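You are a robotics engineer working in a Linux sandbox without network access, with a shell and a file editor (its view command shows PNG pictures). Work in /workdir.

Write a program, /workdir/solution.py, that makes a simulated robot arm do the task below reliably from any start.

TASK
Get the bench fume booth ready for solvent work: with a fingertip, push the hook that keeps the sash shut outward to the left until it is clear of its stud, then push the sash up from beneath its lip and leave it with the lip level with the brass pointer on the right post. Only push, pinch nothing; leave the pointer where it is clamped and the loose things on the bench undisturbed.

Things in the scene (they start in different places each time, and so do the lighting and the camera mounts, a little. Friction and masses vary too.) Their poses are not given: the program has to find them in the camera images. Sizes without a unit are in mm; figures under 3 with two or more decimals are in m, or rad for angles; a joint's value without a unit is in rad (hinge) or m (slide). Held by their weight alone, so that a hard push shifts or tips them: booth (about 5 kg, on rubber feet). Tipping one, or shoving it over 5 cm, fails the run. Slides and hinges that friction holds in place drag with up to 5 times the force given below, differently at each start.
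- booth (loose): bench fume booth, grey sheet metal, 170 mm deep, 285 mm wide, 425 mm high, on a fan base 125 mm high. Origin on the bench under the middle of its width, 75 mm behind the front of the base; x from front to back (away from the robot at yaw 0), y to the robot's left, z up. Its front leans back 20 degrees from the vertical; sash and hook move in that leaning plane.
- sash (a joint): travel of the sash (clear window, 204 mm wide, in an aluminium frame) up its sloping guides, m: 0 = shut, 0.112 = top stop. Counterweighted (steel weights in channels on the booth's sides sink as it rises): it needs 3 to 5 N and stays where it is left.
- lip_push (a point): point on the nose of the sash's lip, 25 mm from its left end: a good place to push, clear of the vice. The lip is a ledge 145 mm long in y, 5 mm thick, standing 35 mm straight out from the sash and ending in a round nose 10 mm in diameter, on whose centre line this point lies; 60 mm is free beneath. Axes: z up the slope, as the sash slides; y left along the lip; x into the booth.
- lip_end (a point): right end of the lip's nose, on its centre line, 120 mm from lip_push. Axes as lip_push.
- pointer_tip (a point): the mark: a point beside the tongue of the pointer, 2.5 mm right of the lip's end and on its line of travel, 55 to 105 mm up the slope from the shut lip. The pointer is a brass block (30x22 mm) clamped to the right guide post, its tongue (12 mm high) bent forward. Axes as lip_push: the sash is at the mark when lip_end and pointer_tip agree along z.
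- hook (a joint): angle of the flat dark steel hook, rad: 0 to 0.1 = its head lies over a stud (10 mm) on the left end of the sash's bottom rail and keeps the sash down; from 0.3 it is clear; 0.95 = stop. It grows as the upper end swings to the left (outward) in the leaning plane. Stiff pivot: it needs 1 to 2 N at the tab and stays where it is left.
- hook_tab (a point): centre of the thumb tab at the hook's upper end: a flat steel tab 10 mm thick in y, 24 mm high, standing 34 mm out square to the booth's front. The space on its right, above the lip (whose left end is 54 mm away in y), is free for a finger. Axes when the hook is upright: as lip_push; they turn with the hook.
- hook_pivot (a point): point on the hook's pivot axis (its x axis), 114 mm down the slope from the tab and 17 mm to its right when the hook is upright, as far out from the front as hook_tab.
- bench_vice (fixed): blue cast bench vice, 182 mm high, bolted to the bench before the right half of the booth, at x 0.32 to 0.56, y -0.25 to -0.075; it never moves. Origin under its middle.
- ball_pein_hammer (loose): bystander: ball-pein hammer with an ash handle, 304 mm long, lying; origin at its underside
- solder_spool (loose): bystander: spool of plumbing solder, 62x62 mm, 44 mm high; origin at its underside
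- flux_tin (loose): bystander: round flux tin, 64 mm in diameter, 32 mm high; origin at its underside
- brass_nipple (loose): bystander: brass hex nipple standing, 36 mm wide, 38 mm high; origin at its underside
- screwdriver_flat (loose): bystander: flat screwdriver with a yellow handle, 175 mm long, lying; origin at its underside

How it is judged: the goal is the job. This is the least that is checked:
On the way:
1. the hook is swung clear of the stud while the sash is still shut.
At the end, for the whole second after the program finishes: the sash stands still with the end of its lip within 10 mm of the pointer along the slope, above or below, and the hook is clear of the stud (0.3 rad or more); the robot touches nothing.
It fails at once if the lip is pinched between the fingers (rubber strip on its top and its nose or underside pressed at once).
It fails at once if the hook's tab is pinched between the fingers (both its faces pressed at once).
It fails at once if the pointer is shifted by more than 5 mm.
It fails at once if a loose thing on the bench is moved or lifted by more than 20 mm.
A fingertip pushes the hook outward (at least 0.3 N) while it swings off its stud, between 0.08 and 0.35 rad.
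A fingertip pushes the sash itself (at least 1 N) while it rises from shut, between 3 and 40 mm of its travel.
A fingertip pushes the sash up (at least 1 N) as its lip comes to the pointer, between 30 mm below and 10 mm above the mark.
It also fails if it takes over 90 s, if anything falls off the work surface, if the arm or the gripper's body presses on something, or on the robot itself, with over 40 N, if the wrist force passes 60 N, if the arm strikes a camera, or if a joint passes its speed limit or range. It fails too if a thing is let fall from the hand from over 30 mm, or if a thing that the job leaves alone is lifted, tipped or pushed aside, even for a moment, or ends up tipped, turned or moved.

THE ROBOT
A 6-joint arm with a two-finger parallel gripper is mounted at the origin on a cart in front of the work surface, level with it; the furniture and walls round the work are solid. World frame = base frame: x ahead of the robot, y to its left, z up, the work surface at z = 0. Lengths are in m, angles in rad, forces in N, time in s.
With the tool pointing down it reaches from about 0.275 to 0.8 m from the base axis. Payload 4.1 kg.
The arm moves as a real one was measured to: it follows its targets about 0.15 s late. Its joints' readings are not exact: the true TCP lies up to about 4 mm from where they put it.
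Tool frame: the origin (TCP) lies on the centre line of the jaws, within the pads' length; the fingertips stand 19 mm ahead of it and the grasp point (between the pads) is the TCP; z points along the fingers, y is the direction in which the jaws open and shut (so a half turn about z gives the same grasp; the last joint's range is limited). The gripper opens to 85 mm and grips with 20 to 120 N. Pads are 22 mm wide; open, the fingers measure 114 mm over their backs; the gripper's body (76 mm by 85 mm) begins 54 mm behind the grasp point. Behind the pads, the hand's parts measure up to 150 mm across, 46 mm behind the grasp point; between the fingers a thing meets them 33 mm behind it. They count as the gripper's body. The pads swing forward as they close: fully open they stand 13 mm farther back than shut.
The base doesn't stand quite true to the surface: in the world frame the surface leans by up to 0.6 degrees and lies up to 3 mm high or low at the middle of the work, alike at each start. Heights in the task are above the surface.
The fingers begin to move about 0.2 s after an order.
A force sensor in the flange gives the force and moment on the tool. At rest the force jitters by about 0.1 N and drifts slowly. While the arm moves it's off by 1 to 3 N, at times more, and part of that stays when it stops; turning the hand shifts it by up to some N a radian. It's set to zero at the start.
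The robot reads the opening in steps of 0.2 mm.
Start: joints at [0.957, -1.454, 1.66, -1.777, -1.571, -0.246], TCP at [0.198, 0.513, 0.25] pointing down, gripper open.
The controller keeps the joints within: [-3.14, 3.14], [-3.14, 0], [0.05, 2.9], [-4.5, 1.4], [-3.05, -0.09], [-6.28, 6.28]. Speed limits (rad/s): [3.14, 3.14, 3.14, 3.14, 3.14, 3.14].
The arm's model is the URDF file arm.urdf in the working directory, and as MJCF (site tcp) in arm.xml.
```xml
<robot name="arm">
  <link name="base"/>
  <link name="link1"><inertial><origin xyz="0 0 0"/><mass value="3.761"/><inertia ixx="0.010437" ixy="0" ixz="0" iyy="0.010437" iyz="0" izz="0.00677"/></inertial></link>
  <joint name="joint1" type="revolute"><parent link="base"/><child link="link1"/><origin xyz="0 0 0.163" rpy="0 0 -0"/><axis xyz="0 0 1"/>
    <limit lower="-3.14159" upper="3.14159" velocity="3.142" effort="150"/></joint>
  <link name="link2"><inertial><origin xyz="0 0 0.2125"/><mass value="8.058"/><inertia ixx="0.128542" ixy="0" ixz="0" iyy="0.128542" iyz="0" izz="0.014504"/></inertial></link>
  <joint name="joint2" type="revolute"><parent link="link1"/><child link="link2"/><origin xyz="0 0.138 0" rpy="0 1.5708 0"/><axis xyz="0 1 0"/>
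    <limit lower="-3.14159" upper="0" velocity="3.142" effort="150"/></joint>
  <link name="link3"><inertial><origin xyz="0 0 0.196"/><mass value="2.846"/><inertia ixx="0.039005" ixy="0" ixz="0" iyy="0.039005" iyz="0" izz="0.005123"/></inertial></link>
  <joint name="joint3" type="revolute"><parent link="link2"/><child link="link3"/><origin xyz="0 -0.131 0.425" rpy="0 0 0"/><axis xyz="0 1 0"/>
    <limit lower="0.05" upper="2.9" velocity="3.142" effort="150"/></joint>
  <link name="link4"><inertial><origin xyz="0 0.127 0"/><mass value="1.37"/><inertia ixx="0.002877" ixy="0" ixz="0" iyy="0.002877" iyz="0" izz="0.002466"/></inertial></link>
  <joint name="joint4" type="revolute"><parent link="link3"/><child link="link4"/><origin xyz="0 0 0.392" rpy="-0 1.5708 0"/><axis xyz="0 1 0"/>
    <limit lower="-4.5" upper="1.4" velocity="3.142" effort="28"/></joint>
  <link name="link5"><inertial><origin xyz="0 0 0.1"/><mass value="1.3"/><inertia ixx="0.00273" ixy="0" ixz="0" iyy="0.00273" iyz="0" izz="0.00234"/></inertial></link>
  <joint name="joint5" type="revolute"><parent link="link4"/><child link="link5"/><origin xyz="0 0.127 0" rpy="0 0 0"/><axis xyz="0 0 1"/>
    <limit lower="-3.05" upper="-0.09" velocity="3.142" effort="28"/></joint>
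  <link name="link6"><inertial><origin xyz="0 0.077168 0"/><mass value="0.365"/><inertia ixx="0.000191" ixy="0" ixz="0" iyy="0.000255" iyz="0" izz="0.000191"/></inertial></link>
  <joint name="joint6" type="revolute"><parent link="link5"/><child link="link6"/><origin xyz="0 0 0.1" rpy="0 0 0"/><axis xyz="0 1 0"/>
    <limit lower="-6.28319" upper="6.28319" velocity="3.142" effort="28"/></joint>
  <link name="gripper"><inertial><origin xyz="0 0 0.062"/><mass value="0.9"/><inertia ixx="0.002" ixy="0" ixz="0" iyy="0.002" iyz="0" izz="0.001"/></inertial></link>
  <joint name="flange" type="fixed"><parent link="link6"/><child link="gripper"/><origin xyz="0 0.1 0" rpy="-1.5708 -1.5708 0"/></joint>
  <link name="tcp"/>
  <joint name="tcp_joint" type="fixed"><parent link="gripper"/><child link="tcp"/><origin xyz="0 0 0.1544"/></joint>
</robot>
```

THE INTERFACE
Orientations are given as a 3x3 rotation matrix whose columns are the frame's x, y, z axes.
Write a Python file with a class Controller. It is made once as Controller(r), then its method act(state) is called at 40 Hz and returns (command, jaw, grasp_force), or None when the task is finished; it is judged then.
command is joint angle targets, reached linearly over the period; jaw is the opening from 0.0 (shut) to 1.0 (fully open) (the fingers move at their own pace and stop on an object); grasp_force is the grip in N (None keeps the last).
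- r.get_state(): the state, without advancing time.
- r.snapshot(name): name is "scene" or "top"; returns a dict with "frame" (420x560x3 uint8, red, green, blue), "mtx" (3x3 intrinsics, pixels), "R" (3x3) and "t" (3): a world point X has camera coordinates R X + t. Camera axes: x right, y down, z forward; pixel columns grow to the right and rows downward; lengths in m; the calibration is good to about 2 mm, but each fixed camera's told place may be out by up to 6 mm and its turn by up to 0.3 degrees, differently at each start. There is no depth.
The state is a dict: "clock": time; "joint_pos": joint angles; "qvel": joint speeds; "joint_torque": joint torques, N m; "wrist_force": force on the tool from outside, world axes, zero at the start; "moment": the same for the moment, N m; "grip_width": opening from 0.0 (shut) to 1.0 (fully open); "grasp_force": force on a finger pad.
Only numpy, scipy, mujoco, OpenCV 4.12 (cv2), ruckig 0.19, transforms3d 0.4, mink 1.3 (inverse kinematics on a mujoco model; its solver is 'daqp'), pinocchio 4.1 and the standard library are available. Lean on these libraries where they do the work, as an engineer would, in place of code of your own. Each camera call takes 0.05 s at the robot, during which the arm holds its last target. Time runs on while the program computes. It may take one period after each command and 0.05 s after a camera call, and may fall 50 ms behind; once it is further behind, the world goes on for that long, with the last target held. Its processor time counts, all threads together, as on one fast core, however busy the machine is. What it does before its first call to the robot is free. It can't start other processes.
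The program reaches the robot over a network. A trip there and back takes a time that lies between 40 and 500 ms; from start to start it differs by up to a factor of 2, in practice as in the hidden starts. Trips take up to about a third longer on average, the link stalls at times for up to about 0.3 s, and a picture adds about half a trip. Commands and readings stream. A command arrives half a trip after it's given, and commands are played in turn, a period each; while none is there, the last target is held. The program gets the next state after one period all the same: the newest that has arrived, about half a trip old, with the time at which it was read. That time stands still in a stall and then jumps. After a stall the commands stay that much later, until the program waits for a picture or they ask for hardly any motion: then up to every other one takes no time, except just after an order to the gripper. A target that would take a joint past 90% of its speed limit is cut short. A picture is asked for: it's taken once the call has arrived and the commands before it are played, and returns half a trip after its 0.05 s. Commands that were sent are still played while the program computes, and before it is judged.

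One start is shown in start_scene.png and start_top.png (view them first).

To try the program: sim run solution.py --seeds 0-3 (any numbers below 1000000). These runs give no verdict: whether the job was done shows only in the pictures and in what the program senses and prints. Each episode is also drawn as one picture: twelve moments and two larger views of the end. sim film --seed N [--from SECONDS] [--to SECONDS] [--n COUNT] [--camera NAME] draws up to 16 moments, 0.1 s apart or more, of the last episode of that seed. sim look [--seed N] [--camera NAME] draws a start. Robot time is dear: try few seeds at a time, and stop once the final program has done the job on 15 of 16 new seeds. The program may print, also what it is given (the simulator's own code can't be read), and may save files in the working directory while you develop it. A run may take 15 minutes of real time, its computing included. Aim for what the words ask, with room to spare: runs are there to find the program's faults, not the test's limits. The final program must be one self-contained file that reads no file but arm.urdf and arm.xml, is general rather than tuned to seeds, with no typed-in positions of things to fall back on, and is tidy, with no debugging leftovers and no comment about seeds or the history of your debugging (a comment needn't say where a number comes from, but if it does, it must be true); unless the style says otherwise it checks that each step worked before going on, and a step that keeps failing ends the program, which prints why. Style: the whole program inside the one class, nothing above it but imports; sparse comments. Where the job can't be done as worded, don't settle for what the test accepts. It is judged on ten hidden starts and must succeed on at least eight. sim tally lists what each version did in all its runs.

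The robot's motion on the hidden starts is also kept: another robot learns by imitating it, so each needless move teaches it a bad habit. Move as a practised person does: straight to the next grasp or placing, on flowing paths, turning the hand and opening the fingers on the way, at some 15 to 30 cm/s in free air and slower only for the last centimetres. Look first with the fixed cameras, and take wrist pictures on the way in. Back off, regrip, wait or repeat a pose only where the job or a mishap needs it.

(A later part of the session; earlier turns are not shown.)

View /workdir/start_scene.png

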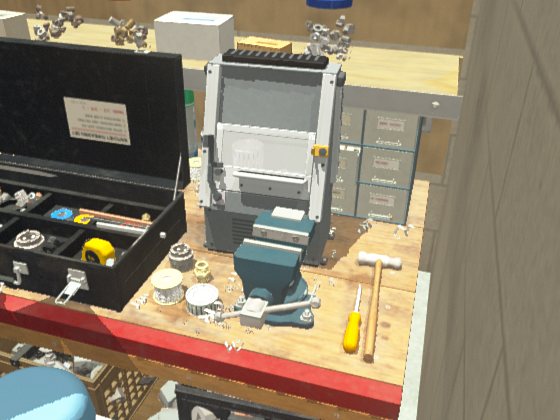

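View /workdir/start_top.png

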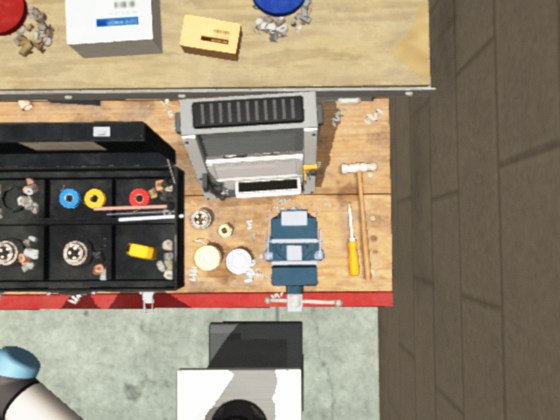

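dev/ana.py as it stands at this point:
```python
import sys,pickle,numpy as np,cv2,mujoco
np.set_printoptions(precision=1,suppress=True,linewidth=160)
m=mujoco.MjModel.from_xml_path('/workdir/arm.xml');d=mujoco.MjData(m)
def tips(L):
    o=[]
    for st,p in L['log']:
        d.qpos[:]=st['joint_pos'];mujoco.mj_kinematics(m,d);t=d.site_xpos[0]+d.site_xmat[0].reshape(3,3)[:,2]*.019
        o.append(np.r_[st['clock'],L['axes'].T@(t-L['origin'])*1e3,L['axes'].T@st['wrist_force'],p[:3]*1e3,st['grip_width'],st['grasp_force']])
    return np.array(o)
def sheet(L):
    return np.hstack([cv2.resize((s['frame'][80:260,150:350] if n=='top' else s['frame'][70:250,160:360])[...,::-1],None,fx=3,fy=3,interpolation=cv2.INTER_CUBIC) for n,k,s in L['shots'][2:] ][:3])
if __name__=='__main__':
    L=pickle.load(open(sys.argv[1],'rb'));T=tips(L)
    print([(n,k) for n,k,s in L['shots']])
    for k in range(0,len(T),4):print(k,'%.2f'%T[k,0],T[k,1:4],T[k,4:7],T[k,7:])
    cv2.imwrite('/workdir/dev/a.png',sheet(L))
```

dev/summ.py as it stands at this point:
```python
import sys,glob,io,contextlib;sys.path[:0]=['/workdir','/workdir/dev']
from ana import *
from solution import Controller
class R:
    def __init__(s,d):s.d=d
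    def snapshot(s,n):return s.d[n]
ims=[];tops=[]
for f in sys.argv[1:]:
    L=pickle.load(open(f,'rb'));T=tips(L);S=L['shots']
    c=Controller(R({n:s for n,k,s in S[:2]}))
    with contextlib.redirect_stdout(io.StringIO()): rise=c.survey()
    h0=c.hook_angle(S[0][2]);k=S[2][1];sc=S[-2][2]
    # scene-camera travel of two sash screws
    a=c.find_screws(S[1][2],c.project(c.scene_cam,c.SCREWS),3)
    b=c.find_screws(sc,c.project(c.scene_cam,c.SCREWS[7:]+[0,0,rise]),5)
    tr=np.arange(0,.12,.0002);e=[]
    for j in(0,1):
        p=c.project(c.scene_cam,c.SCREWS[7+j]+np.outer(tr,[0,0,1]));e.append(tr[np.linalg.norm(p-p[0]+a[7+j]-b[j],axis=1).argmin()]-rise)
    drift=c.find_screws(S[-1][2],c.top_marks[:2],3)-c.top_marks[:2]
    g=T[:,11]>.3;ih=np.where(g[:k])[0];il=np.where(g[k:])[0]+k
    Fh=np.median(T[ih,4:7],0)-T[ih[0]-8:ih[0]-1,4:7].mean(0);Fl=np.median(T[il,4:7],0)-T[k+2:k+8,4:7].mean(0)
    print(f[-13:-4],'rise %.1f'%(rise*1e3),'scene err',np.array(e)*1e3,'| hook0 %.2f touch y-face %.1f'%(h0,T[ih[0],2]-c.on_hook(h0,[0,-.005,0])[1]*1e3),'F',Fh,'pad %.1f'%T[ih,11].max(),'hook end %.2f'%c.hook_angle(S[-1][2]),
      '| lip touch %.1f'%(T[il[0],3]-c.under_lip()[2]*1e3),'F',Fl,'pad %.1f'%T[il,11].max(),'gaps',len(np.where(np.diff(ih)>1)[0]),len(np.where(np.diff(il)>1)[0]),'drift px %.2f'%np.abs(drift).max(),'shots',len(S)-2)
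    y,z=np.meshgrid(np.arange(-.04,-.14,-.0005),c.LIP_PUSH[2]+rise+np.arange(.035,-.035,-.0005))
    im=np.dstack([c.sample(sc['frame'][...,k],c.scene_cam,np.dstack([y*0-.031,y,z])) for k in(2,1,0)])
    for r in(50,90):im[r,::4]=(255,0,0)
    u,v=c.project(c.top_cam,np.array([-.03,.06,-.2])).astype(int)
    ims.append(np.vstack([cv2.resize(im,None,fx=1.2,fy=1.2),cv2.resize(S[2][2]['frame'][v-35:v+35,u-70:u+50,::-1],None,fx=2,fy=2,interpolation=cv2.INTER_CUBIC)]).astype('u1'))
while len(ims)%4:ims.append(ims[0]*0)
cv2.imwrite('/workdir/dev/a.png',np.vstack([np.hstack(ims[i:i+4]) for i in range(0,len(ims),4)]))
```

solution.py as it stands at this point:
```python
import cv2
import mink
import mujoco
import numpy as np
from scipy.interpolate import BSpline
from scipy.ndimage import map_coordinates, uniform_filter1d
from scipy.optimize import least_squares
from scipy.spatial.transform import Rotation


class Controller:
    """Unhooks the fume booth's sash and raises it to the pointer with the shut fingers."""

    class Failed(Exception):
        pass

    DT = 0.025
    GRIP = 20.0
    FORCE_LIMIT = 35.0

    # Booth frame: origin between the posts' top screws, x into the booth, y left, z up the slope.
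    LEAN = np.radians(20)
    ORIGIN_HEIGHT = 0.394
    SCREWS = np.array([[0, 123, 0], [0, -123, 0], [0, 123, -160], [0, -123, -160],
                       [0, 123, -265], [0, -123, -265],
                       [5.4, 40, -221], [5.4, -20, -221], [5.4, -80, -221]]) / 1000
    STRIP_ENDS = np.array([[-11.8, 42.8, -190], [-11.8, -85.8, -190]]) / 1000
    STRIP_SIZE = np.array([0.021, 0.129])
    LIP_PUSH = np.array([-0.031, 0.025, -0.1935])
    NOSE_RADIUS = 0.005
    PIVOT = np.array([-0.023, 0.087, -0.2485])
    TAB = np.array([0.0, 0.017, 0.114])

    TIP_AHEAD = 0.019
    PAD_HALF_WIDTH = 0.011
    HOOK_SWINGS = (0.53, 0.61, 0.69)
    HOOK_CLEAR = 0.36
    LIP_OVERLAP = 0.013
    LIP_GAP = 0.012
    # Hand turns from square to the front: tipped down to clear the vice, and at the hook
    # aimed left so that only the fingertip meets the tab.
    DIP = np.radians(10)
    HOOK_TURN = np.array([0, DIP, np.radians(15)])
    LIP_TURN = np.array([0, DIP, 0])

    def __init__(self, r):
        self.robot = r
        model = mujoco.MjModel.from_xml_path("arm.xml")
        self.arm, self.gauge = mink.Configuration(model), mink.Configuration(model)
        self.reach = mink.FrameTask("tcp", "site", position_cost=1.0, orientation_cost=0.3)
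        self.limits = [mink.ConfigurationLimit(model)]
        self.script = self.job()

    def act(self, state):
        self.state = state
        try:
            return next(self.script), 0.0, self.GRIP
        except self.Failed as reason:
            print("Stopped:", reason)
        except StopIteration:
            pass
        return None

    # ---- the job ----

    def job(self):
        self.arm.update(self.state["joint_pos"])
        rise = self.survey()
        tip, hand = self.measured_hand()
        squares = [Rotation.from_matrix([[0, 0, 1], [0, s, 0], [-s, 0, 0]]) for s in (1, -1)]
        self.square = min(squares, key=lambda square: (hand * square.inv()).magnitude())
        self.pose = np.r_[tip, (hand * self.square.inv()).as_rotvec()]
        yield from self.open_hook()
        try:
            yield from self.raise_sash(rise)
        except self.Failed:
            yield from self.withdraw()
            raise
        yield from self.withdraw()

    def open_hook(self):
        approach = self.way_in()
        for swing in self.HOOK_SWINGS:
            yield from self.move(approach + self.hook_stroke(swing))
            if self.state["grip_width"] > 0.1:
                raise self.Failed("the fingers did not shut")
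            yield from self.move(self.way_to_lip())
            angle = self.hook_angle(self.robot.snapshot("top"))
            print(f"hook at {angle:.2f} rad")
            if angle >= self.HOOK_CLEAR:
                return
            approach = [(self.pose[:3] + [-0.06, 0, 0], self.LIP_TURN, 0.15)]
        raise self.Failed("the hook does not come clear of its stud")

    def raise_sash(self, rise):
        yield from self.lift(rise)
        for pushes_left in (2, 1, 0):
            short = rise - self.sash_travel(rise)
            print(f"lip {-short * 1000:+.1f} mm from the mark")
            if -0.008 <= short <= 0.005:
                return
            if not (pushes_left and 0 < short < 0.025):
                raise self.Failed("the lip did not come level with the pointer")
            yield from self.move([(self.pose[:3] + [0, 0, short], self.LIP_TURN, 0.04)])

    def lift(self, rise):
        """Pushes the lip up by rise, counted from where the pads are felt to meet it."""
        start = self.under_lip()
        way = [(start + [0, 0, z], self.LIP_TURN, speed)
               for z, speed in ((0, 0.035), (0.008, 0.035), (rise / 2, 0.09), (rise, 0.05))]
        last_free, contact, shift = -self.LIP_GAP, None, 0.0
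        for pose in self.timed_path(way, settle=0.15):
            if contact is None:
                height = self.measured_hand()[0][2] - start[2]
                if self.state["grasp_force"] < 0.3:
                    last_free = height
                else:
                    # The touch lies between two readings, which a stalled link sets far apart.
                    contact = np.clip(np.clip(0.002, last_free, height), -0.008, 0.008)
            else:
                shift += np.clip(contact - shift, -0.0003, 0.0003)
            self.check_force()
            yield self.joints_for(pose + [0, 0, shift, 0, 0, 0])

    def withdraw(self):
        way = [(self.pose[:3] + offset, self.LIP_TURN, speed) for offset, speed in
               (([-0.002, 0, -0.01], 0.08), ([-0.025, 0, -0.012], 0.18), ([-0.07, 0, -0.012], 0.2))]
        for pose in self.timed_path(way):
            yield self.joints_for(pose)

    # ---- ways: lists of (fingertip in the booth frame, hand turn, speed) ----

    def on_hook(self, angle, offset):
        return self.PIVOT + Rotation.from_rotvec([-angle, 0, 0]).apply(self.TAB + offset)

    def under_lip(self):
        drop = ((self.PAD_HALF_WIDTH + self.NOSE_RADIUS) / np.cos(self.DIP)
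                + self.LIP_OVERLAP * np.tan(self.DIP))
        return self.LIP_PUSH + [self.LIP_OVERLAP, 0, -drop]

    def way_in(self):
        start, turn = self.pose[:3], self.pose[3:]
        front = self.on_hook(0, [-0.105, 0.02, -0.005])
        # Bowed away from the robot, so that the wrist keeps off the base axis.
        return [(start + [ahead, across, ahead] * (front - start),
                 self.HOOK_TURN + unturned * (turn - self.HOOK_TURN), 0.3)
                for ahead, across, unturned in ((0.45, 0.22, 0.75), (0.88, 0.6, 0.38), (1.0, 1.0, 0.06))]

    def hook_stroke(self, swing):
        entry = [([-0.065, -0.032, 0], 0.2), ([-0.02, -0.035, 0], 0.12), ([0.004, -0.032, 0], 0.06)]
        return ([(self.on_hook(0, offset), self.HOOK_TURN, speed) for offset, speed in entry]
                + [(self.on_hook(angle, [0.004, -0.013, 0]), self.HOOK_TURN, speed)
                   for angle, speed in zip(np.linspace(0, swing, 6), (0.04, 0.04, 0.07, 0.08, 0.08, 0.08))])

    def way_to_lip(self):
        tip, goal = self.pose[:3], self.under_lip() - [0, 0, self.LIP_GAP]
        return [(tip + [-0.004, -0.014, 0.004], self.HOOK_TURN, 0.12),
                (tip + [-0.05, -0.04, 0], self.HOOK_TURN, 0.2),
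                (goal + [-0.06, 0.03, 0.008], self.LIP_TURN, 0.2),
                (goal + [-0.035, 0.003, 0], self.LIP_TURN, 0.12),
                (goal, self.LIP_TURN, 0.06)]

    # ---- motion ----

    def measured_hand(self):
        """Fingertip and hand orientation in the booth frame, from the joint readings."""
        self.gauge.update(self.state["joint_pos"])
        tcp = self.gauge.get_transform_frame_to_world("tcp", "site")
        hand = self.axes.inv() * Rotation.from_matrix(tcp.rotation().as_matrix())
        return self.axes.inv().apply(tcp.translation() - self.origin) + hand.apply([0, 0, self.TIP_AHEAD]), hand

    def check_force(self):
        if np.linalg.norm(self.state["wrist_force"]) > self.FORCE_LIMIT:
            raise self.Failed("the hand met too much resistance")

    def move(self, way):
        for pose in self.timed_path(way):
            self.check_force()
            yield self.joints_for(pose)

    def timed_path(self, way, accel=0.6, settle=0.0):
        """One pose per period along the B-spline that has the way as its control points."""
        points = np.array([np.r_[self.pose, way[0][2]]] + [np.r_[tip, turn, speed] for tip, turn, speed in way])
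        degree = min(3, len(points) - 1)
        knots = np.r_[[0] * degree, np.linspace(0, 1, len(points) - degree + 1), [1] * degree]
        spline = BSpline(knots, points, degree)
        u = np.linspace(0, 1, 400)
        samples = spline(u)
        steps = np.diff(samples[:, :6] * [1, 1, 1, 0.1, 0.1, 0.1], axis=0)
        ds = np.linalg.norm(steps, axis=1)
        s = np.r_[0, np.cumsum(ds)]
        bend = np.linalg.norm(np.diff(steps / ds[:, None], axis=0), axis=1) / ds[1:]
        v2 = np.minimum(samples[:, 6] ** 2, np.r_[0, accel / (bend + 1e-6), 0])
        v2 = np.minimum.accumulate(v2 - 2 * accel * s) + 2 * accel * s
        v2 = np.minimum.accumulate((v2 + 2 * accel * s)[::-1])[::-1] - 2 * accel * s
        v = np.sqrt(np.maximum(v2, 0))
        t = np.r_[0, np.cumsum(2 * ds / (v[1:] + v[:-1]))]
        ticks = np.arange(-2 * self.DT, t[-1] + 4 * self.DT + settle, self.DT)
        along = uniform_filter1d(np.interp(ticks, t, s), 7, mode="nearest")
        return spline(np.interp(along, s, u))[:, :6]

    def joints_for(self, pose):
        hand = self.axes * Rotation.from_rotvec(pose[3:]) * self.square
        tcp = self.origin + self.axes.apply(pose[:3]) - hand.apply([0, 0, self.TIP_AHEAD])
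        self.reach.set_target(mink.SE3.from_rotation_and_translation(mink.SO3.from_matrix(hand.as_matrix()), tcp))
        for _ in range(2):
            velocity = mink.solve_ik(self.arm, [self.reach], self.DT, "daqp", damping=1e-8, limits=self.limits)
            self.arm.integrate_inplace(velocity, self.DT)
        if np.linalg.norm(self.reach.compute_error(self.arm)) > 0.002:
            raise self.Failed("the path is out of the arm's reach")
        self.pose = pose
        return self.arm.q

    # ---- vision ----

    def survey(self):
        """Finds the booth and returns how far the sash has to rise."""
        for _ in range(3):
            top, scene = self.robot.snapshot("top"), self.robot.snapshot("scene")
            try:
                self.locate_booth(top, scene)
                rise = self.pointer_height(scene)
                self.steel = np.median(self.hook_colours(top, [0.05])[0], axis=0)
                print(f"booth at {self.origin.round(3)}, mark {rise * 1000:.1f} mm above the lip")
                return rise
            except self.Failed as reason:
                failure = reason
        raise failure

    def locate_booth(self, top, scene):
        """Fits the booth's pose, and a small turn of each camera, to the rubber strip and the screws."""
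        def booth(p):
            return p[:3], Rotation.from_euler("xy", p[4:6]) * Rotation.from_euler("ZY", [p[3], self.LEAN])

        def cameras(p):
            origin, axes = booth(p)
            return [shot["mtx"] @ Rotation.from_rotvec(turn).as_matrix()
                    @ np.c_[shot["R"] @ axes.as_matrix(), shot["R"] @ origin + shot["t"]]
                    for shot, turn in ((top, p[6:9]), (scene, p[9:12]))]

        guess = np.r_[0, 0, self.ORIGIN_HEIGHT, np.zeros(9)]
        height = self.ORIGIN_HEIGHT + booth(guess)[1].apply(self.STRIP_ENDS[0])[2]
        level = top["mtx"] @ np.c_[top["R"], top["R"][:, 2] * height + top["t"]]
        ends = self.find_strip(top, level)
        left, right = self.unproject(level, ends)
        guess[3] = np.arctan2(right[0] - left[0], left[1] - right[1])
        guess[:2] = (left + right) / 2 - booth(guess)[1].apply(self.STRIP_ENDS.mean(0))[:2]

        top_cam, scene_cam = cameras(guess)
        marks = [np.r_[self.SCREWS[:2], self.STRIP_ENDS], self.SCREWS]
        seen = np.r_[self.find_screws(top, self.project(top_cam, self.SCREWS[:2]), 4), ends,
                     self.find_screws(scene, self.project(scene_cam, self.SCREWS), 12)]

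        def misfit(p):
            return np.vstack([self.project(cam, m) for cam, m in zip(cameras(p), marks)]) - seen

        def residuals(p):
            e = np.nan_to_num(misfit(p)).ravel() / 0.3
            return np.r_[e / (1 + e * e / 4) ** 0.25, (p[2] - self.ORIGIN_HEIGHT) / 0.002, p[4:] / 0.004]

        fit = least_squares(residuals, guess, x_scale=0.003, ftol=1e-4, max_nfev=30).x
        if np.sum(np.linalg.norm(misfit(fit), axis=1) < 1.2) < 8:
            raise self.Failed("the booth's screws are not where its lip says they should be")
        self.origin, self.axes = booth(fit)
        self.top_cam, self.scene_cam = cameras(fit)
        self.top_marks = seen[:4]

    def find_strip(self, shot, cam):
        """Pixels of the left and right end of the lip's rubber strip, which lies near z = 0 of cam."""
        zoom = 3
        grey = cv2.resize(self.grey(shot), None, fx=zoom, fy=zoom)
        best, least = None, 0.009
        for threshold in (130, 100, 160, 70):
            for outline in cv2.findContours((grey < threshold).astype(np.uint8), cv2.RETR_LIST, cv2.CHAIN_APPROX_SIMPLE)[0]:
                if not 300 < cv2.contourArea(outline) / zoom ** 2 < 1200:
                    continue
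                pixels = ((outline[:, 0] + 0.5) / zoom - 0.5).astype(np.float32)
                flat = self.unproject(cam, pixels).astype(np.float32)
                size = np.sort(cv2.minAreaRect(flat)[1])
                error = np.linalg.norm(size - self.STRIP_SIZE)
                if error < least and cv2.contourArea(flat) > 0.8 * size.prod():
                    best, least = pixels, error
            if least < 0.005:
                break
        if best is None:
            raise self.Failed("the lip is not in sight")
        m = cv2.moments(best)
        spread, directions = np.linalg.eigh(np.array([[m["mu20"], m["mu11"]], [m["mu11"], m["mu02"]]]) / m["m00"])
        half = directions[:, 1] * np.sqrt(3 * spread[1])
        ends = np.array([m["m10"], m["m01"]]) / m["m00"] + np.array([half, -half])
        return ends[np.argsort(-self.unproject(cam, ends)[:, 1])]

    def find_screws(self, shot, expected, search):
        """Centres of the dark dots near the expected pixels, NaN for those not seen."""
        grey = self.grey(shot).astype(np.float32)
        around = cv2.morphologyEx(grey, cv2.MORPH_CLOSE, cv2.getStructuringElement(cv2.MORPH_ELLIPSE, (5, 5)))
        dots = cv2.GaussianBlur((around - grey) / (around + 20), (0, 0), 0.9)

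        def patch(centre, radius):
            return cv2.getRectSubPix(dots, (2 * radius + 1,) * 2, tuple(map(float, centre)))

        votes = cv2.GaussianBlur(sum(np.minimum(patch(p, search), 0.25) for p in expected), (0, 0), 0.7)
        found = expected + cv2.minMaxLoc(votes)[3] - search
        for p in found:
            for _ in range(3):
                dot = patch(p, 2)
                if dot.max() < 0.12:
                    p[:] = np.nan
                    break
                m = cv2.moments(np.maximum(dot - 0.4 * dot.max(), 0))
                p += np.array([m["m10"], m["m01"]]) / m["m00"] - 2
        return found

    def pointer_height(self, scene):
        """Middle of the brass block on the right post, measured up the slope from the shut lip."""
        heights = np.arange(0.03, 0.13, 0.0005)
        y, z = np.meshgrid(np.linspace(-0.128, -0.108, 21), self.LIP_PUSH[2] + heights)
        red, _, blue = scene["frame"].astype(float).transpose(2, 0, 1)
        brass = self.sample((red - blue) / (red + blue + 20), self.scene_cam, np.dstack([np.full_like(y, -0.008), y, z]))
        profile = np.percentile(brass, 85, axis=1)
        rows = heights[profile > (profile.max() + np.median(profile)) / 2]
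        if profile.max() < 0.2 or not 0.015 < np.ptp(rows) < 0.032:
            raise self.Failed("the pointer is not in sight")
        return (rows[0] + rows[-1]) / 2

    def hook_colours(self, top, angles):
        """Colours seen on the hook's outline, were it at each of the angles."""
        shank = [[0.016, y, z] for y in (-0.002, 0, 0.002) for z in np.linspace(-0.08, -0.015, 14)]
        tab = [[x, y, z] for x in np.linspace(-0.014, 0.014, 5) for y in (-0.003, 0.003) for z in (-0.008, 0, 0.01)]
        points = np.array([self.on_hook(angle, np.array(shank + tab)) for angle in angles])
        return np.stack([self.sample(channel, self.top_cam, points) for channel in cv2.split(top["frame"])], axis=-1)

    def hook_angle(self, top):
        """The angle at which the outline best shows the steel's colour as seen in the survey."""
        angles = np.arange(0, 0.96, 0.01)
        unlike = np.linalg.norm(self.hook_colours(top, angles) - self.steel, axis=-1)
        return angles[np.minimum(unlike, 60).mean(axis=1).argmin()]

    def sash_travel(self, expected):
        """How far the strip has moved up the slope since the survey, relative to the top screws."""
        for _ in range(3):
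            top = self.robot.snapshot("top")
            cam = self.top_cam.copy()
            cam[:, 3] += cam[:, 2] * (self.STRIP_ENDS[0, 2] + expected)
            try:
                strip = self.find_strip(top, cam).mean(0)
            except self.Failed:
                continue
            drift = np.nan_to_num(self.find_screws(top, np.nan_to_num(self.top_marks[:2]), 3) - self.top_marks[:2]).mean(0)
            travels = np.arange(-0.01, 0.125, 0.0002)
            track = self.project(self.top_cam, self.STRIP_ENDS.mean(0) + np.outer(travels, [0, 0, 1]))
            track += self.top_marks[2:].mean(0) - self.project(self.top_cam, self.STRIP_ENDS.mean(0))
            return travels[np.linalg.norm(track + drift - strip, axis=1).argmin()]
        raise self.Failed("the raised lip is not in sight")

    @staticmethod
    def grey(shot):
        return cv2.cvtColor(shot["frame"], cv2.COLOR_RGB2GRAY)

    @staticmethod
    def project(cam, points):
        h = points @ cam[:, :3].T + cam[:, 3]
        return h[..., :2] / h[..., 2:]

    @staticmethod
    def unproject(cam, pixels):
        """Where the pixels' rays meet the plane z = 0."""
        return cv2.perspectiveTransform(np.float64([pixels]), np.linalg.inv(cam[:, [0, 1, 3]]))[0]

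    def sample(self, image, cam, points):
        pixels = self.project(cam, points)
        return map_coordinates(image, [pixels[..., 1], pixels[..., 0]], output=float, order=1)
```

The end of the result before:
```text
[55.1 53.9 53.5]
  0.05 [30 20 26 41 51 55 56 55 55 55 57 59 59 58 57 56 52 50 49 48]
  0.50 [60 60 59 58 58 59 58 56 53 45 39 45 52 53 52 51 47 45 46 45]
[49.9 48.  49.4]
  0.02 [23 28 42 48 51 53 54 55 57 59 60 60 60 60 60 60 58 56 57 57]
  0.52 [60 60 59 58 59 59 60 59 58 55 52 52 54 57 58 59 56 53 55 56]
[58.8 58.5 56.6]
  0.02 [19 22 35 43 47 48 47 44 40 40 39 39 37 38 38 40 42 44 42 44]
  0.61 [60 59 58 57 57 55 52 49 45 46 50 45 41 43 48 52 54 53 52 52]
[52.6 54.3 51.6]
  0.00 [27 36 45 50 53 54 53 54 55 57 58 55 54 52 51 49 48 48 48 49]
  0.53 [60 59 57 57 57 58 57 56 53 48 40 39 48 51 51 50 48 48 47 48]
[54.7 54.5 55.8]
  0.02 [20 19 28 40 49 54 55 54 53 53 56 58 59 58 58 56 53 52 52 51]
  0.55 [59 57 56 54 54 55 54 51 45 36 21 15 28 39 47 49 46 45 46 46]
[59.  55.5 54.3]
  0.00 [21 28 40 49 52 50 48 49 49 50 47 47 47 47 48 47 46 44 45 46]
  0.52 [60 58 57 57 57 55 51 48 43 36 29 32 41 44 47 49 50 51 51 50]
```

```bash
cd /workdir; cat > dev/hv.py <<'E'
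import sys,glob,io,contextlib;sys.path[:0]=['/workdir','/workdir/dev']
from ana import *
from solution import Controller
class R:
    def __init__(s,d):s.d=d
    def snapshot(s,n):return s.d[n]
ims=[]
for f in sorted(glob.glob('dev/log_*.pkl')):
    S=pickle.load(open(f,'rb'))['shots'];c=Controller(R({n:s for n,k,s in S[:2]}))
    with contextlib.redirect_stdout(io.StringIO()): c.survey()
    u,v=c.project(c.top_cam,np.array([-.02,.13,-.19])).astype(int);col=[]
    for k,a in((0,.03),(2,.54)):
        im=cv2.resize(S[k][2]['frame'][v-22:v+22,u-32:u+32,::-1],None,fx=8,fy=8,interpolation=cv2.INTER_CUBIC)
        for p in c.project(c.top_cam,c.on_hook(a,np.array([[0.016,0,z] for z in np.linspace(-.08,-.015,6)]+[[x,y,z] for x in(-.017,.017) for y in(-.005,.005) for z in(-.012,.012)]))):
            cv2.circle(im,tuple(((p-[u-32,v-22]+.5)*8).astype(int)),2,(0,0,255),-1)
        col.append(im)
    ims.append(np.vstack(col))
cv2.imwrite('dev/a.png',np.vstack([np.hstack(ims[:3]),np.hstack(ims[3:6])]))
E
python dev/hv.py
```

View /workdir/dev/a.png

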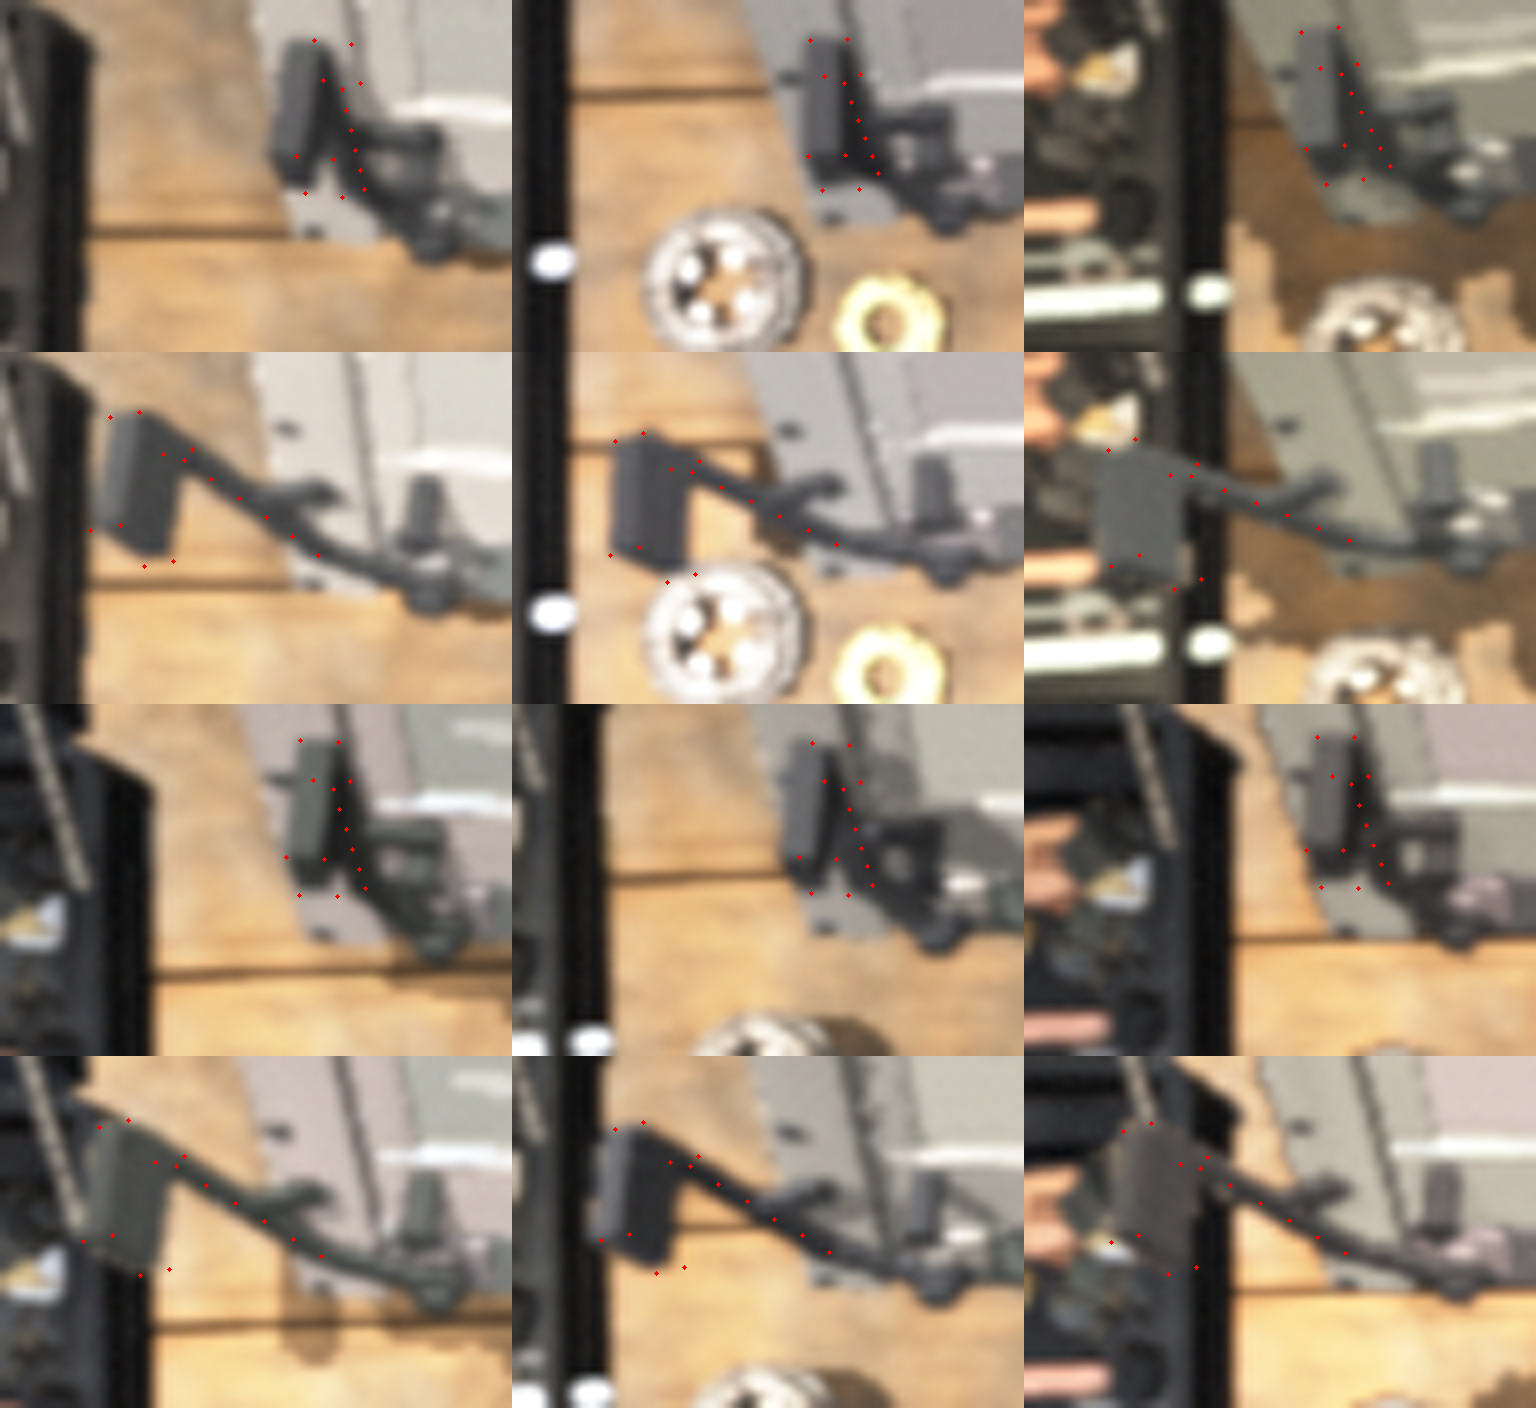

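```bash
cd /workdir; python - <<'E'
s=open('solution.py').read()
i=s.index("    def hook_colours");j=s.index("    def sash_travel")
s=s[:i]+'''    def hook_angle(self, top):
        """The angle at which the hook's outline has newly turned steel grey; 0 if there is none."""
        shank = [[0.015, y, z] for y in (-0.001, 0.002) for z in np.linspace(-0.07, -0.015, 14)]
        tab = [[x, y, z] for x in np.linspace(-0.012, 0.014, 5) for y in (-0.004, 0.004) for z in (-0.01, 0, 0.01)]
        angles = np.arange(0, 0.96, 0.01)
        points = np.array([self.on_hook(angle, np.array(shank + tab)) for angle in angles])
        now, before = (np.array([self.sample(channel, self.top_cam, points) for channel in cv2.split(shot["frame"])])
                       for shot in (top, self.first_top))
        steel = (np.ptp(now, axis=0) < 28) & (now.mean(axis=0) < 130)
        changed = np.linalg.norm(now - before, axis=0) > 22
        cover = uniform_filter1d((steel & changed).mean(axis=1), 5)
        return angles[cover.argmax()] if cover.max() > 0.5 else 0.0

'''+s[j:]
s=s.replace("                self.steel = np.median(self.hook_colours(top, [0.05])[0], axis=0)\n","")
s=s.replace("        self.top_marks = seen[:4]\n","        self.first_top, self.top_marks = top, seen[:4]\n")
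open('solution.py','w').write(s)
E
cat > dev/hk.py <<'E'
import sys,glob,io,contextlib;sys.path[:0]=['/workdir','/workdir/dev']
from ana import *
exec(open('/workdir/solution.py').read().replace("        return angles[cover.argmax()]","        self.cover=cover\n        return angles[cover.argmax()]"))
class R:
    def __init__(s,d):s.d=d
    def snapshot(s,n):return s.d[n]
for f in sys.argv[1:]:
    S=pickle.load(open(f,'rb'))['shots'];c=Controller(R({n:s for n,k,s in S[:2]}))
    with contextlib.redirect_stdout(io.StringIO()): c.survey()
    for k in(2,):
        a=c.hook_angle(S[k][2]);print('%.2f max %.2f'%(a,c.cover.max()),(c.cover[::5]*100).astype(int))
E
python dev/hk.py dev/log_*.pkl
sed -i 's/h0=c.hook_angle(S\[0\]\[2\])/h0=.05/' dev/summ.py
mkdir -p dev/old; mv dev/log_* dev/old
# fault injection: short first hook stroke and a short first lift, to exercise both retries
cat solution.py dev/tail.py > dev/fault.py; cat >> dev/fault.py <<'E'
    HOOK_SWINGS = (0.2, 0.53, 0.61)
    def lift(s, rise):
        yield from Base.lift(s, rise - 0.014)
E
sim run dev/fault.py --seeds 6
```

```text
0.51 max 0.89 [ 6 10 16 24 27 27 29 35 56 74 88 78 53 39 33 30 26 26 26 24]
0.51 max 0.92 [ 1  6 18 26 24 23 30 42 53 71 91 84 67 54 39 31 25 21 21 19]
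0.57 max 0.99 [ 5  8 19 24 31 31 38 48 68 83 93 97 90 72 54 49 45 39 38 30]
0.50 max 0.91 [ 6 10 18 24 22 26 32 38 46 70 90 82 64 48 43 34 30 24 22 23]
0.53 max 0.92 [45 28 35 36 34 30 30 29 35 56 84 86 70 54 45 37 33 29 27 25]
0.49 max 0.90 [ 4  8 14 23 18 20 34 50 61 80 86 76 62 52 45 37 40 35 32 34]
seed 6: ran (19.94 s)
  peaks (forces smoothed over 0.04 s; joint_speed as a share of its limit): {'wrist_N': 7.87, 'joint_speed': 0.31}
  printed:
    booth at [ 0.665 -0.077  0.395], mark 103.3 mm above the lip
    hook at 0.20 rad
    hook at 0.51 rad
    lip -14.8 mm from the mark
    lip -1.2 mm from the mark
    /workdir/dev/log_218078070.pkl
seed 6 drawn, picture: /workdir/pics/film_15_6.png
1 run
```

```bash
cd /workdir; sed -n 1,135p solution.py; md5sum solution.py; sim run solution.py --seeds 1000-1003
```

```text
import cv2
import mink
import mujoco
import numpy as np
from scipy.interpolate import BSpline
from scipy.ndimage import map_coordinates, uniform_filter1d
from scipy.optimize import least_squares
from scipy.spatial.transform import Rotation


class Controller:
    """Unhooks the fume booth's sash and raises it to the pointer with the shut fingers."""

    class Failed(Exception):
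        pass

    DT = 0.025
    GRIP = 20.0
    FORCE_LIMIT = 35.0

    # Booth frame: origin between the posts' top screws, x into the booth, y left, z up the slope.
    LEAN = np.radians(20)
    ORIGIN_HEIGHT = 0.394
    SCREWS = np.array([[0, 123, 0], [0, -123, 0], [0, 123, -160], [0, -123, -160],
                       [0, 123, -265], [0, -123, -265],
                       [5.4, 40, -221], [5.4, -20, -221], [5.4, -80, -221]]) / 1000
    STRIP_ENDS = np.array([[-11.8, 42.8, -190], [-11.8, -85.8, -190]]) / 1000
    STRIP_SIZE = np.array([0.021, 0.129])
    LIP_PUSH = np.array([-0.031, 0.025, -0.1935])
    NOSE_RADIUS = 0.005
    PIVOT = np.array([-0.023, 0.087, -0.2485])
    TAB = np.array([0.0, 0.017, 0.114])

    TIP_AHEAD = 0.019
    PAD_HALF_WIDTH = 0.011
    HOOK_SWINGS = (0.53, 0.61, 0.69)
    HOOK_CLEAR = 0.36
    LIP_OVERLAP = 0.013
    LIP_GAP = 0.012
    # Hand turns from square to the front: tipped down to clear the vice, and at the hook
    # aimed left so that only the fingertip meets the tab.
    DIP = np.radians(10)
    HOOK_TURN = np.array([0, DIP, np.radians(15)])
    LIP_TURN = np.array([0, DIP, 0])

    def __init__(self, r):
        self.robot = r
        model = mujoco.MjModel.from_xml_path("arm.xml")
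        self.arm, self.gauge = mink.Configuration(model), mink.Configuration(model)
        self.reach = mink.FrameTask("tcp", "site", position_cost=1.0, orientation_cost=0.3)
        self.limits = [mink.ConfigurationLimit(model)]
        self.script = self.job()

    def act(self, state):
        self.state = state
        try:
            return next(self.script), 0.0, self.GRIP
        except self.Failed as reason:
            print("Stopped:", reason)
        except StopIteration:
            pass
        return None

    # ---- the job ----

    def job(self):
        self.arm.update(self.state["joint_pos"])
        rise = self.survey()
        tip, hand = self.measured_hand()
        squares = [Rotation.from_matrix([[0, 0, 1], [0, s, 0], [-s, 0, 0]]) for s in (1, -1)]
        self.square = min(squares, key=lambda square: (hand * square.inv()).magnitude())
        self.pose = np.r_[tip, (hand * self.square.inv()).as_rotvec()]
        yield from self.open_hook()
        try:
            yield from self.raise_sash(rise)
        except self.Failed:
            yield from self.withdraw()
            raise
        yield from self.withdraw()

    def open_hook(self):
        approach = self.way_in()
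        for swing in self.HOOK_SWINGS:
            yield from self.move(approach + self.hook_stroke(swing))
            if self.state["grip_width"] > 0.1:
                raise self.Failed("the fingers did not shut")
            yield from self.move(self.way_to_lip())
            angle = self.hook_angle(self.robot.snapshot("top"))
            print(f"hook at {angle:.2f} rad")
            if angle >= self.HOOK_CLEAR:
                return
            approach = [(self.pose[:3] + [-0.06, 0, 0], self.LIP_TURN, 0.15)]
        raise self.Failed("the hook does not come clear of its stud")

    def raise_sash(self, rise):
        yield from self.lift(rise)
        for pushes_left in (2, 1, 0):
            short = rise - self.sash_travel(rise)
            print(f"lip {-short * 1000:+.1f} mm from the mark")
            if -0.008 <= short <= 0.005:
                return
            if not (pushes_left and 0 < short < 0.025):
                raise self.Failed("the lip did not come level with the pointer")
            yield from self.move([(self.pose[:3] + [0, 0, short], self.LIP_TURN, 0.04)])

    def lift(self, rise):
        """Pushes the lip up by rise, counted from where the pads are felt to meet it."""
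        start = self.under_lip()
        way = [(start + [0, 0, z], self.LIP_TURN, speed)
               for z, speed in ((0, 0.035), (0.008, 0.035), (rise / 2, 0.09), (rise, 0.05))]
        last_free, contact, shift = -self.LIP_GAP, None, 0.0
        for pose in self.timed_path(way, settle=0.15):
            if contact is None:
                height = self.measured_hand()[0][2] - start[2]
                if self.state["grasp_force"] < 0.3:
                    last_free = height
                else:
                    # The touch lies between two readings, which a stalled link sets far apart.
                    contact = np.clip(np.clip(0.002, last_free, height), -0.008, 0.008)
            else:
                shift += np.clip(contact - shift, -0.0003, 0.0003)
            self.check_force()
            yield self.joints_for(pose + [0, 0, shift, 0, 0, 0])

    def withdraw(self):
        way = [(self.pose[:3] + offset, self.LIP_TURN, speed) for offset, speed in
               (([-0.002, 0, -0.01], 0.08), ([-0.025, 0, -0.012], 0.18), ([-0.07, 0, -0.012], 0.2))]
        for pose in self.timed_path(way):
            yield self.joints_for(pose)

    # ---- ways: lists of (fingertip in the booth frame, hand turn, speed) ----

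    def on_hook(self, angle, offset):
        return self.PIVOT + Rotation.from_rotvec([-angle, 0, 0]).apply(self.TAB + offset)

7d115dc6b347ee8f9c80637b775088ed  solution.py
seed 1000: ran (12.28 s)
  peaks (forces smoothed over 0.04 s; joint_speed as a share of its limit): {'wrist_N': 8.52, 'joint_speed': 0.29}
  printed:
    booth at [ 0.663 -0.061  0.395], mark 80.5 mm above the lip
    hook at 0.48 rad
    lip -0.3 mm from the mark
seed 1001: ran (12.47 s)
  peaks (forces smoothed over 0.04 s; joint_speed as a share of its limit): {'wrist_N': 8.71, 'joint_speed': 0.33}
  printed:
    booth at [ 0.67  -0.104  0.392], mark 57.8 mm above the lip
    hook at 0.50 rad
    lip -0.9 mm from the mark
seed 1002: ran (12.57 s)
  peaks (forces smoothed over 0.04 s; joint_speed as a share of its limit): {'wrist_N': 3.76, 'joint_speed': 0.32}
  printed:
    booth at [ 0.657 -0.08   0.395], mark 70.5 mm above the lip
    hook at 0.50 rad
    lip -0.3 mm from the mark
seed 1003: ran (12.46 s)
  peaks (forces smoothed over 0.04 s; joint_speed as a share of its limit): {'wrist_N': 7.65, 'joint_speed': 0.35}
  printed:
    booth at [ 0.649 -0.084  0.394], mark 92.0 mm above the lip
    hook at 0.53 rad
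    lip -1.2 mm from the mark
seed 1000 drawn, picture: /workdir/pics/film_19_1000.png
seed 1001 drawn, picture: /workdir/pics/film_19_1001.png
seed 1002 drawn, picture: /workdir/pics/film_19_1002.png
seed 1003 drawn, picture: /workdir/pics/film_19_1003.png
4 run
```

```bash
cd /workdir; sim run solution.py --seeds 1004-1009 | grep -v drawn; sim film --seed 1001 --from 4 --to 10.5 --n 12 --camera top
```

```text
seed 1004: ran (12.77 s)
  peaks (forces smoothed over 0.04 s; joint_speed as a share of its limit): {'wrist_N': 4.53, 'joint_speed': 0.32}
  printed:
    booth at [ 0.677 -0.093  0.394], mark 84.8 mm above the lip
    hook at 0.53 rad
    lip -0.7 mm from the mark
seed 1005: ran (13.11 s)
  peaks (forces smoothed over 0.04 s; joint_speed as a share of its limit): {'wrist_N': 4.89, 'joint_speed': 0.34}
  printed:
    booth at [ 0.644 -0.04   0.394], mark 96.0 mm above the lip
    hook at 0.46 rad
    lip +0.4 mm from the mark
seed 1006: ran (13.2 s)
  peaks (forces smoothed over 0.04 s; joint_speed as a share of its limit): {'wrist_N': 6.08, 'joint_speed': 0.3}
  printed:
    booth at [ 0.656 -0.058  0.395], mark 93.5 mm above the lip
    hook at 0.52 rad
    lip -0.3 mm from the mark
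seed 1007: ran (12.82 s)
  peaks (forces smoothed over 0.04 s; joint_speed as a share of its limit): {'wrist_N': 4.23, 'joint_speed': 0.3}
  printed:
    booth at [ 0.664 -0.089  0.393], mark 100.0 mm above the lip
    hook at 0.55 rad
    lip +0.2 mm from the mark
seed 1008: ran (13.18 s)
  peaks (forces smoothed over 0.04 s; joint_speed as a share of its limit): {'wrist_N': 8.38, 'joint_speed': 0.35}
  printed:
    booth at [ 0.652 -0.049  0.394], mark 103.0 mm above the lip
    hook at 0.48 rad
    lip -0.4 mm from the mark
seed 1009: ran (12.18 s)
  peaks (forces smoothed over 0.04 s; joint_speed as a share of its limit): {'wrist_N': 7.32, 'joint_speed': 0.32}
  printed:
    booth at [ 0.653 -0.045  0.395], mark 72.3 mm above the lip
    hook at 0.48 rad
    lip -0.6 mm from the mark
6 run
picture: /workdir/pics/part_0_1001.png
```

View /workdir/pics/part_0_1001.png

```bash
cd /workdir; sim run solution.py --seeds 1010-1015 | grep -v drawn; sim tally; python -c "
import cv2,glob,numpy as np
fs=sorted(glob.glob('pics/film_*_10??.png'),key=lambda f:f[-8:]);o=[]
for f in fs:
    a=cv2.imread(f);t=np.hstack([a[770:980,180:420],a[730:940,760:1000]]).copy();t=cv2.convertScaleAbs(t,alpha=1.4);cv2.putText(t,f[-8:-4],(2,14),0,.5,(0,255,0),1);o.append(t)
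print(len(o));cv2.imwrite('dev/a.png',np.vstack([np.hstack(o[i:i+4]) for i in range(0,16,4)]))"
```

View /workdir/dev/a.png

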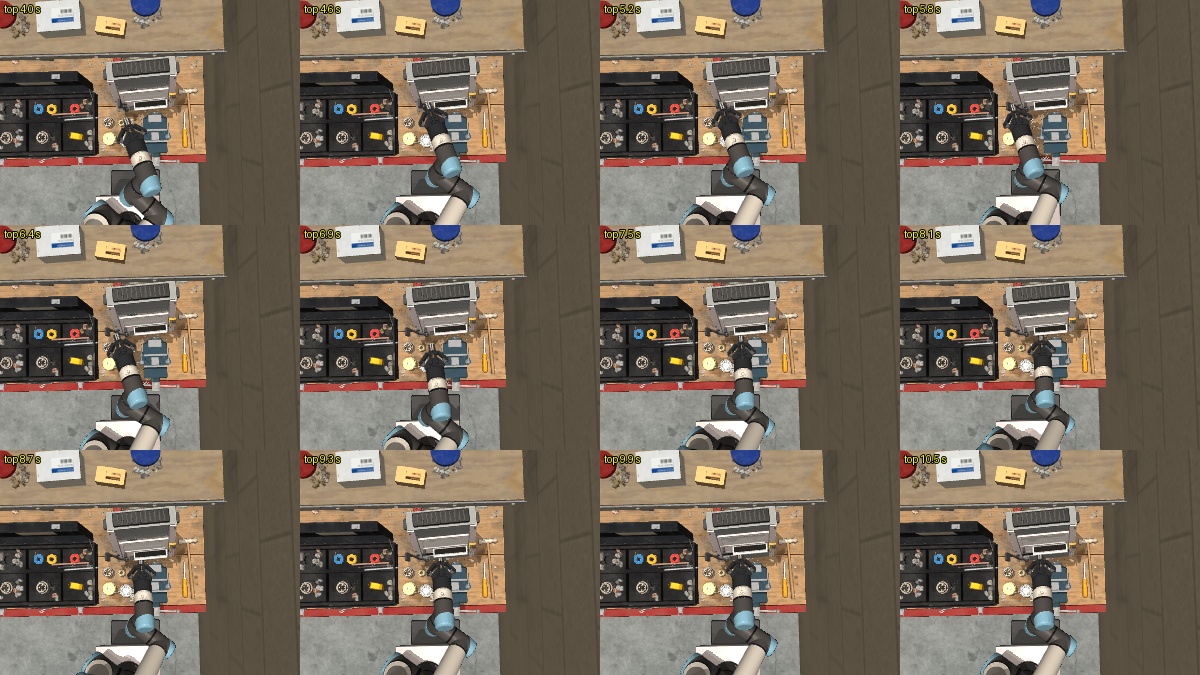

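```text
seed 1010: ran (12.69 s)
  peaks (forces smoothed over 0.04 s; joint_speed as a share of its limit): {'wrist_N': 7.0, 'joint_speed': 0.37}
  printed:
    booth at [ 0.643 -0.065  0.394], mark 96.5 mm above the lip
    hook at 0.51 rad
    lip -0.1 mm from the mark
seed 1011: ran (12.6 s)
  peaks (forces smoothed over 0.04 s; joint_speed as a share of its limit): {'wrist_N': 3.8, 'joint_speed': 0.29}
  printed:
    booth at [ 0.657 -0.061  0.395], mark 59.0 mm above the lip
    hook at 0.51 rad
    lip -0.8 mm from the mark
seed 1012: ran (12.66 s)
  peaks (forces smoothed over 0.04 s; joint_speed as a share of its limit): {'wrist_N': 6.15, 'joint_speed': 0.34}
  printed:
    booth at [ 0.655 -0.05   0.394], mark 78.3 mm above the lip
    hook at 0.48 rad
    lip -0.8 mm from the mark
seed 1013: ran (12.42 s)
  peaks (forces smoothed over 0.04 s; joint_speed as a share of its limit): {'wrist_N': 4.84, 'joint_speed': 0.3}
  printed:
    booth at [ 0.673 -0.098  0.393], mark 89.3 mm above the lip
    hook at 0.52 rad
    lip -0.4 mm from the mark
seed 1014: ran (13.06 s)
  peaks (forces smoothed over 0.04 s; joint_speed as a share of its limit): {'wrist_N': 3.58, 'joint_speed': 0.34}
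  printed:
    booth at [ 0.663 -0.062  0.394], mark 79.3 mm above the lip
    hook at 0.52 rad
    lip -0.4 mm from the mark
seed 1015: ran (12.02 s)
  peaks (forces smoothed over 0.04 s; joint_speed as a share of its limit): {'wrist_N': 6.88, 'joint_speed': 0.3}
  printed:
    booth at [ 0.652 -0.058  0.393], mark 55.5 mm above the lip
    hook at 0.53 rad
    lip -1.1 mm from the mark
6 run
version 1, dev/cap.py: 8 runs, on seeds 0-7; peak wrist force 0 N, highest fall 0 mm, largest shift of a thing to be left alone 3 mm
version 2, dev/logged.py: 6 runs, on seeds 0-5; peak wrist force 8 N, highest fall 0 mm, largest shift of a thing to be left alone 3 mm
version 3, dev/fault.py: 1 runs, on seeds 6; peak wrist force 8 N, highest fall 0 mm, largest shift of a thing to be left alone 3 mm
version 4, solution.py as it stands: 16 runs, on seeds 1000-1015; peak wrist force 9 N, highest fall 0 mm, largest shift of a thing to be left alone 3 mm
16
```

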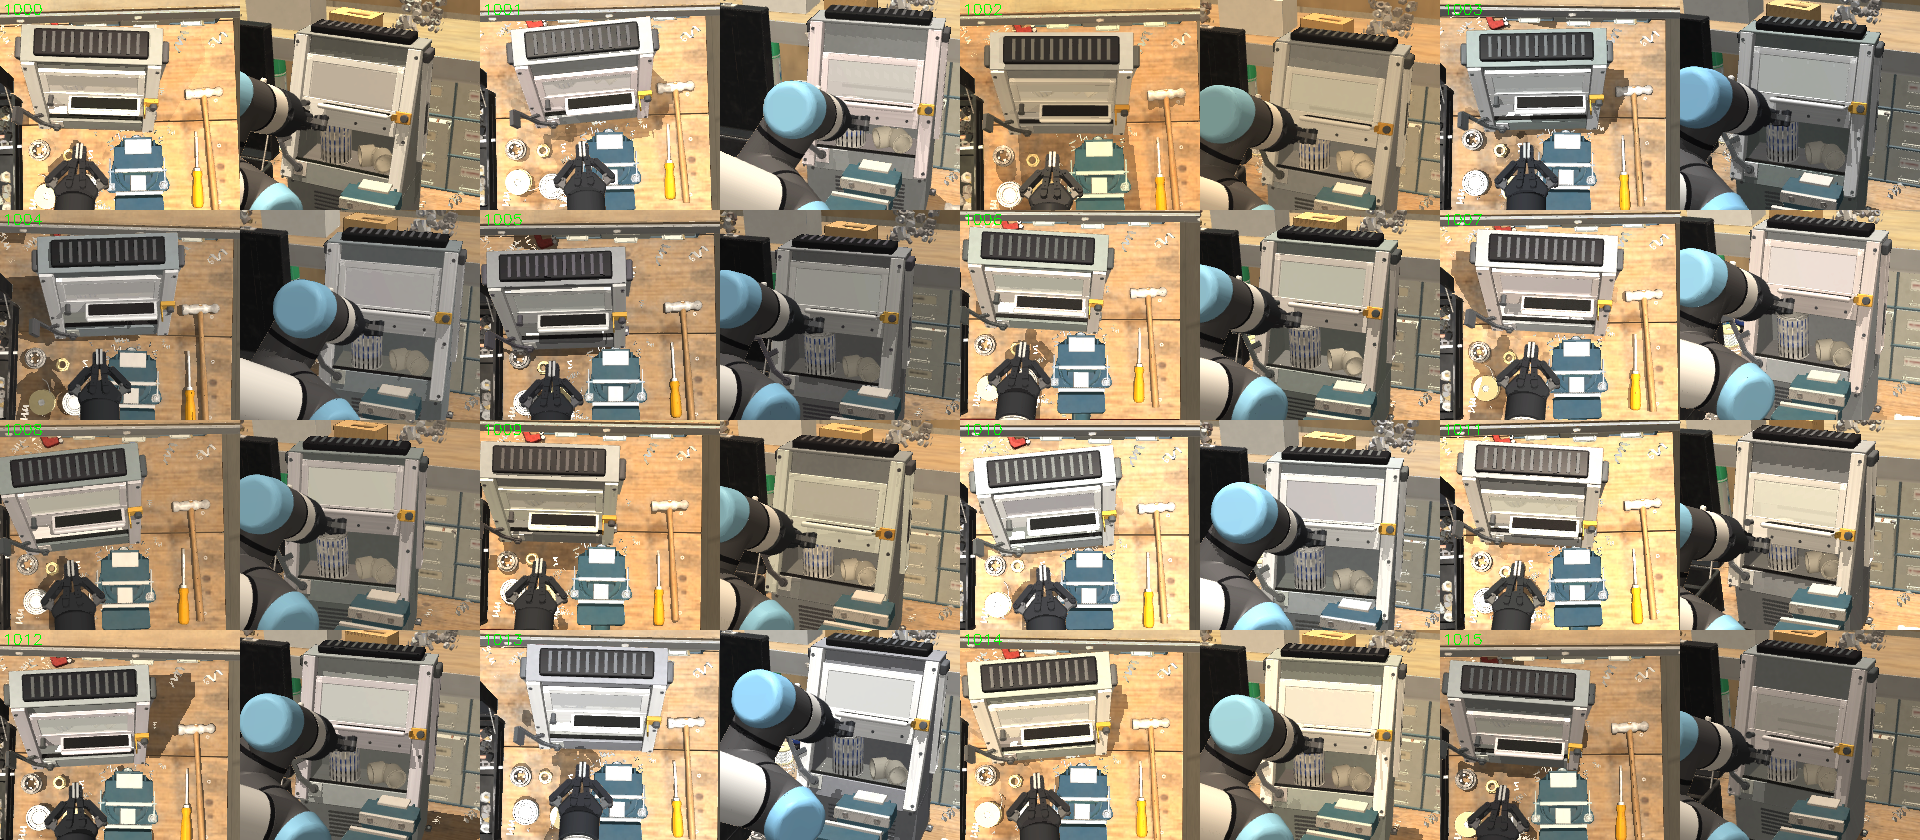

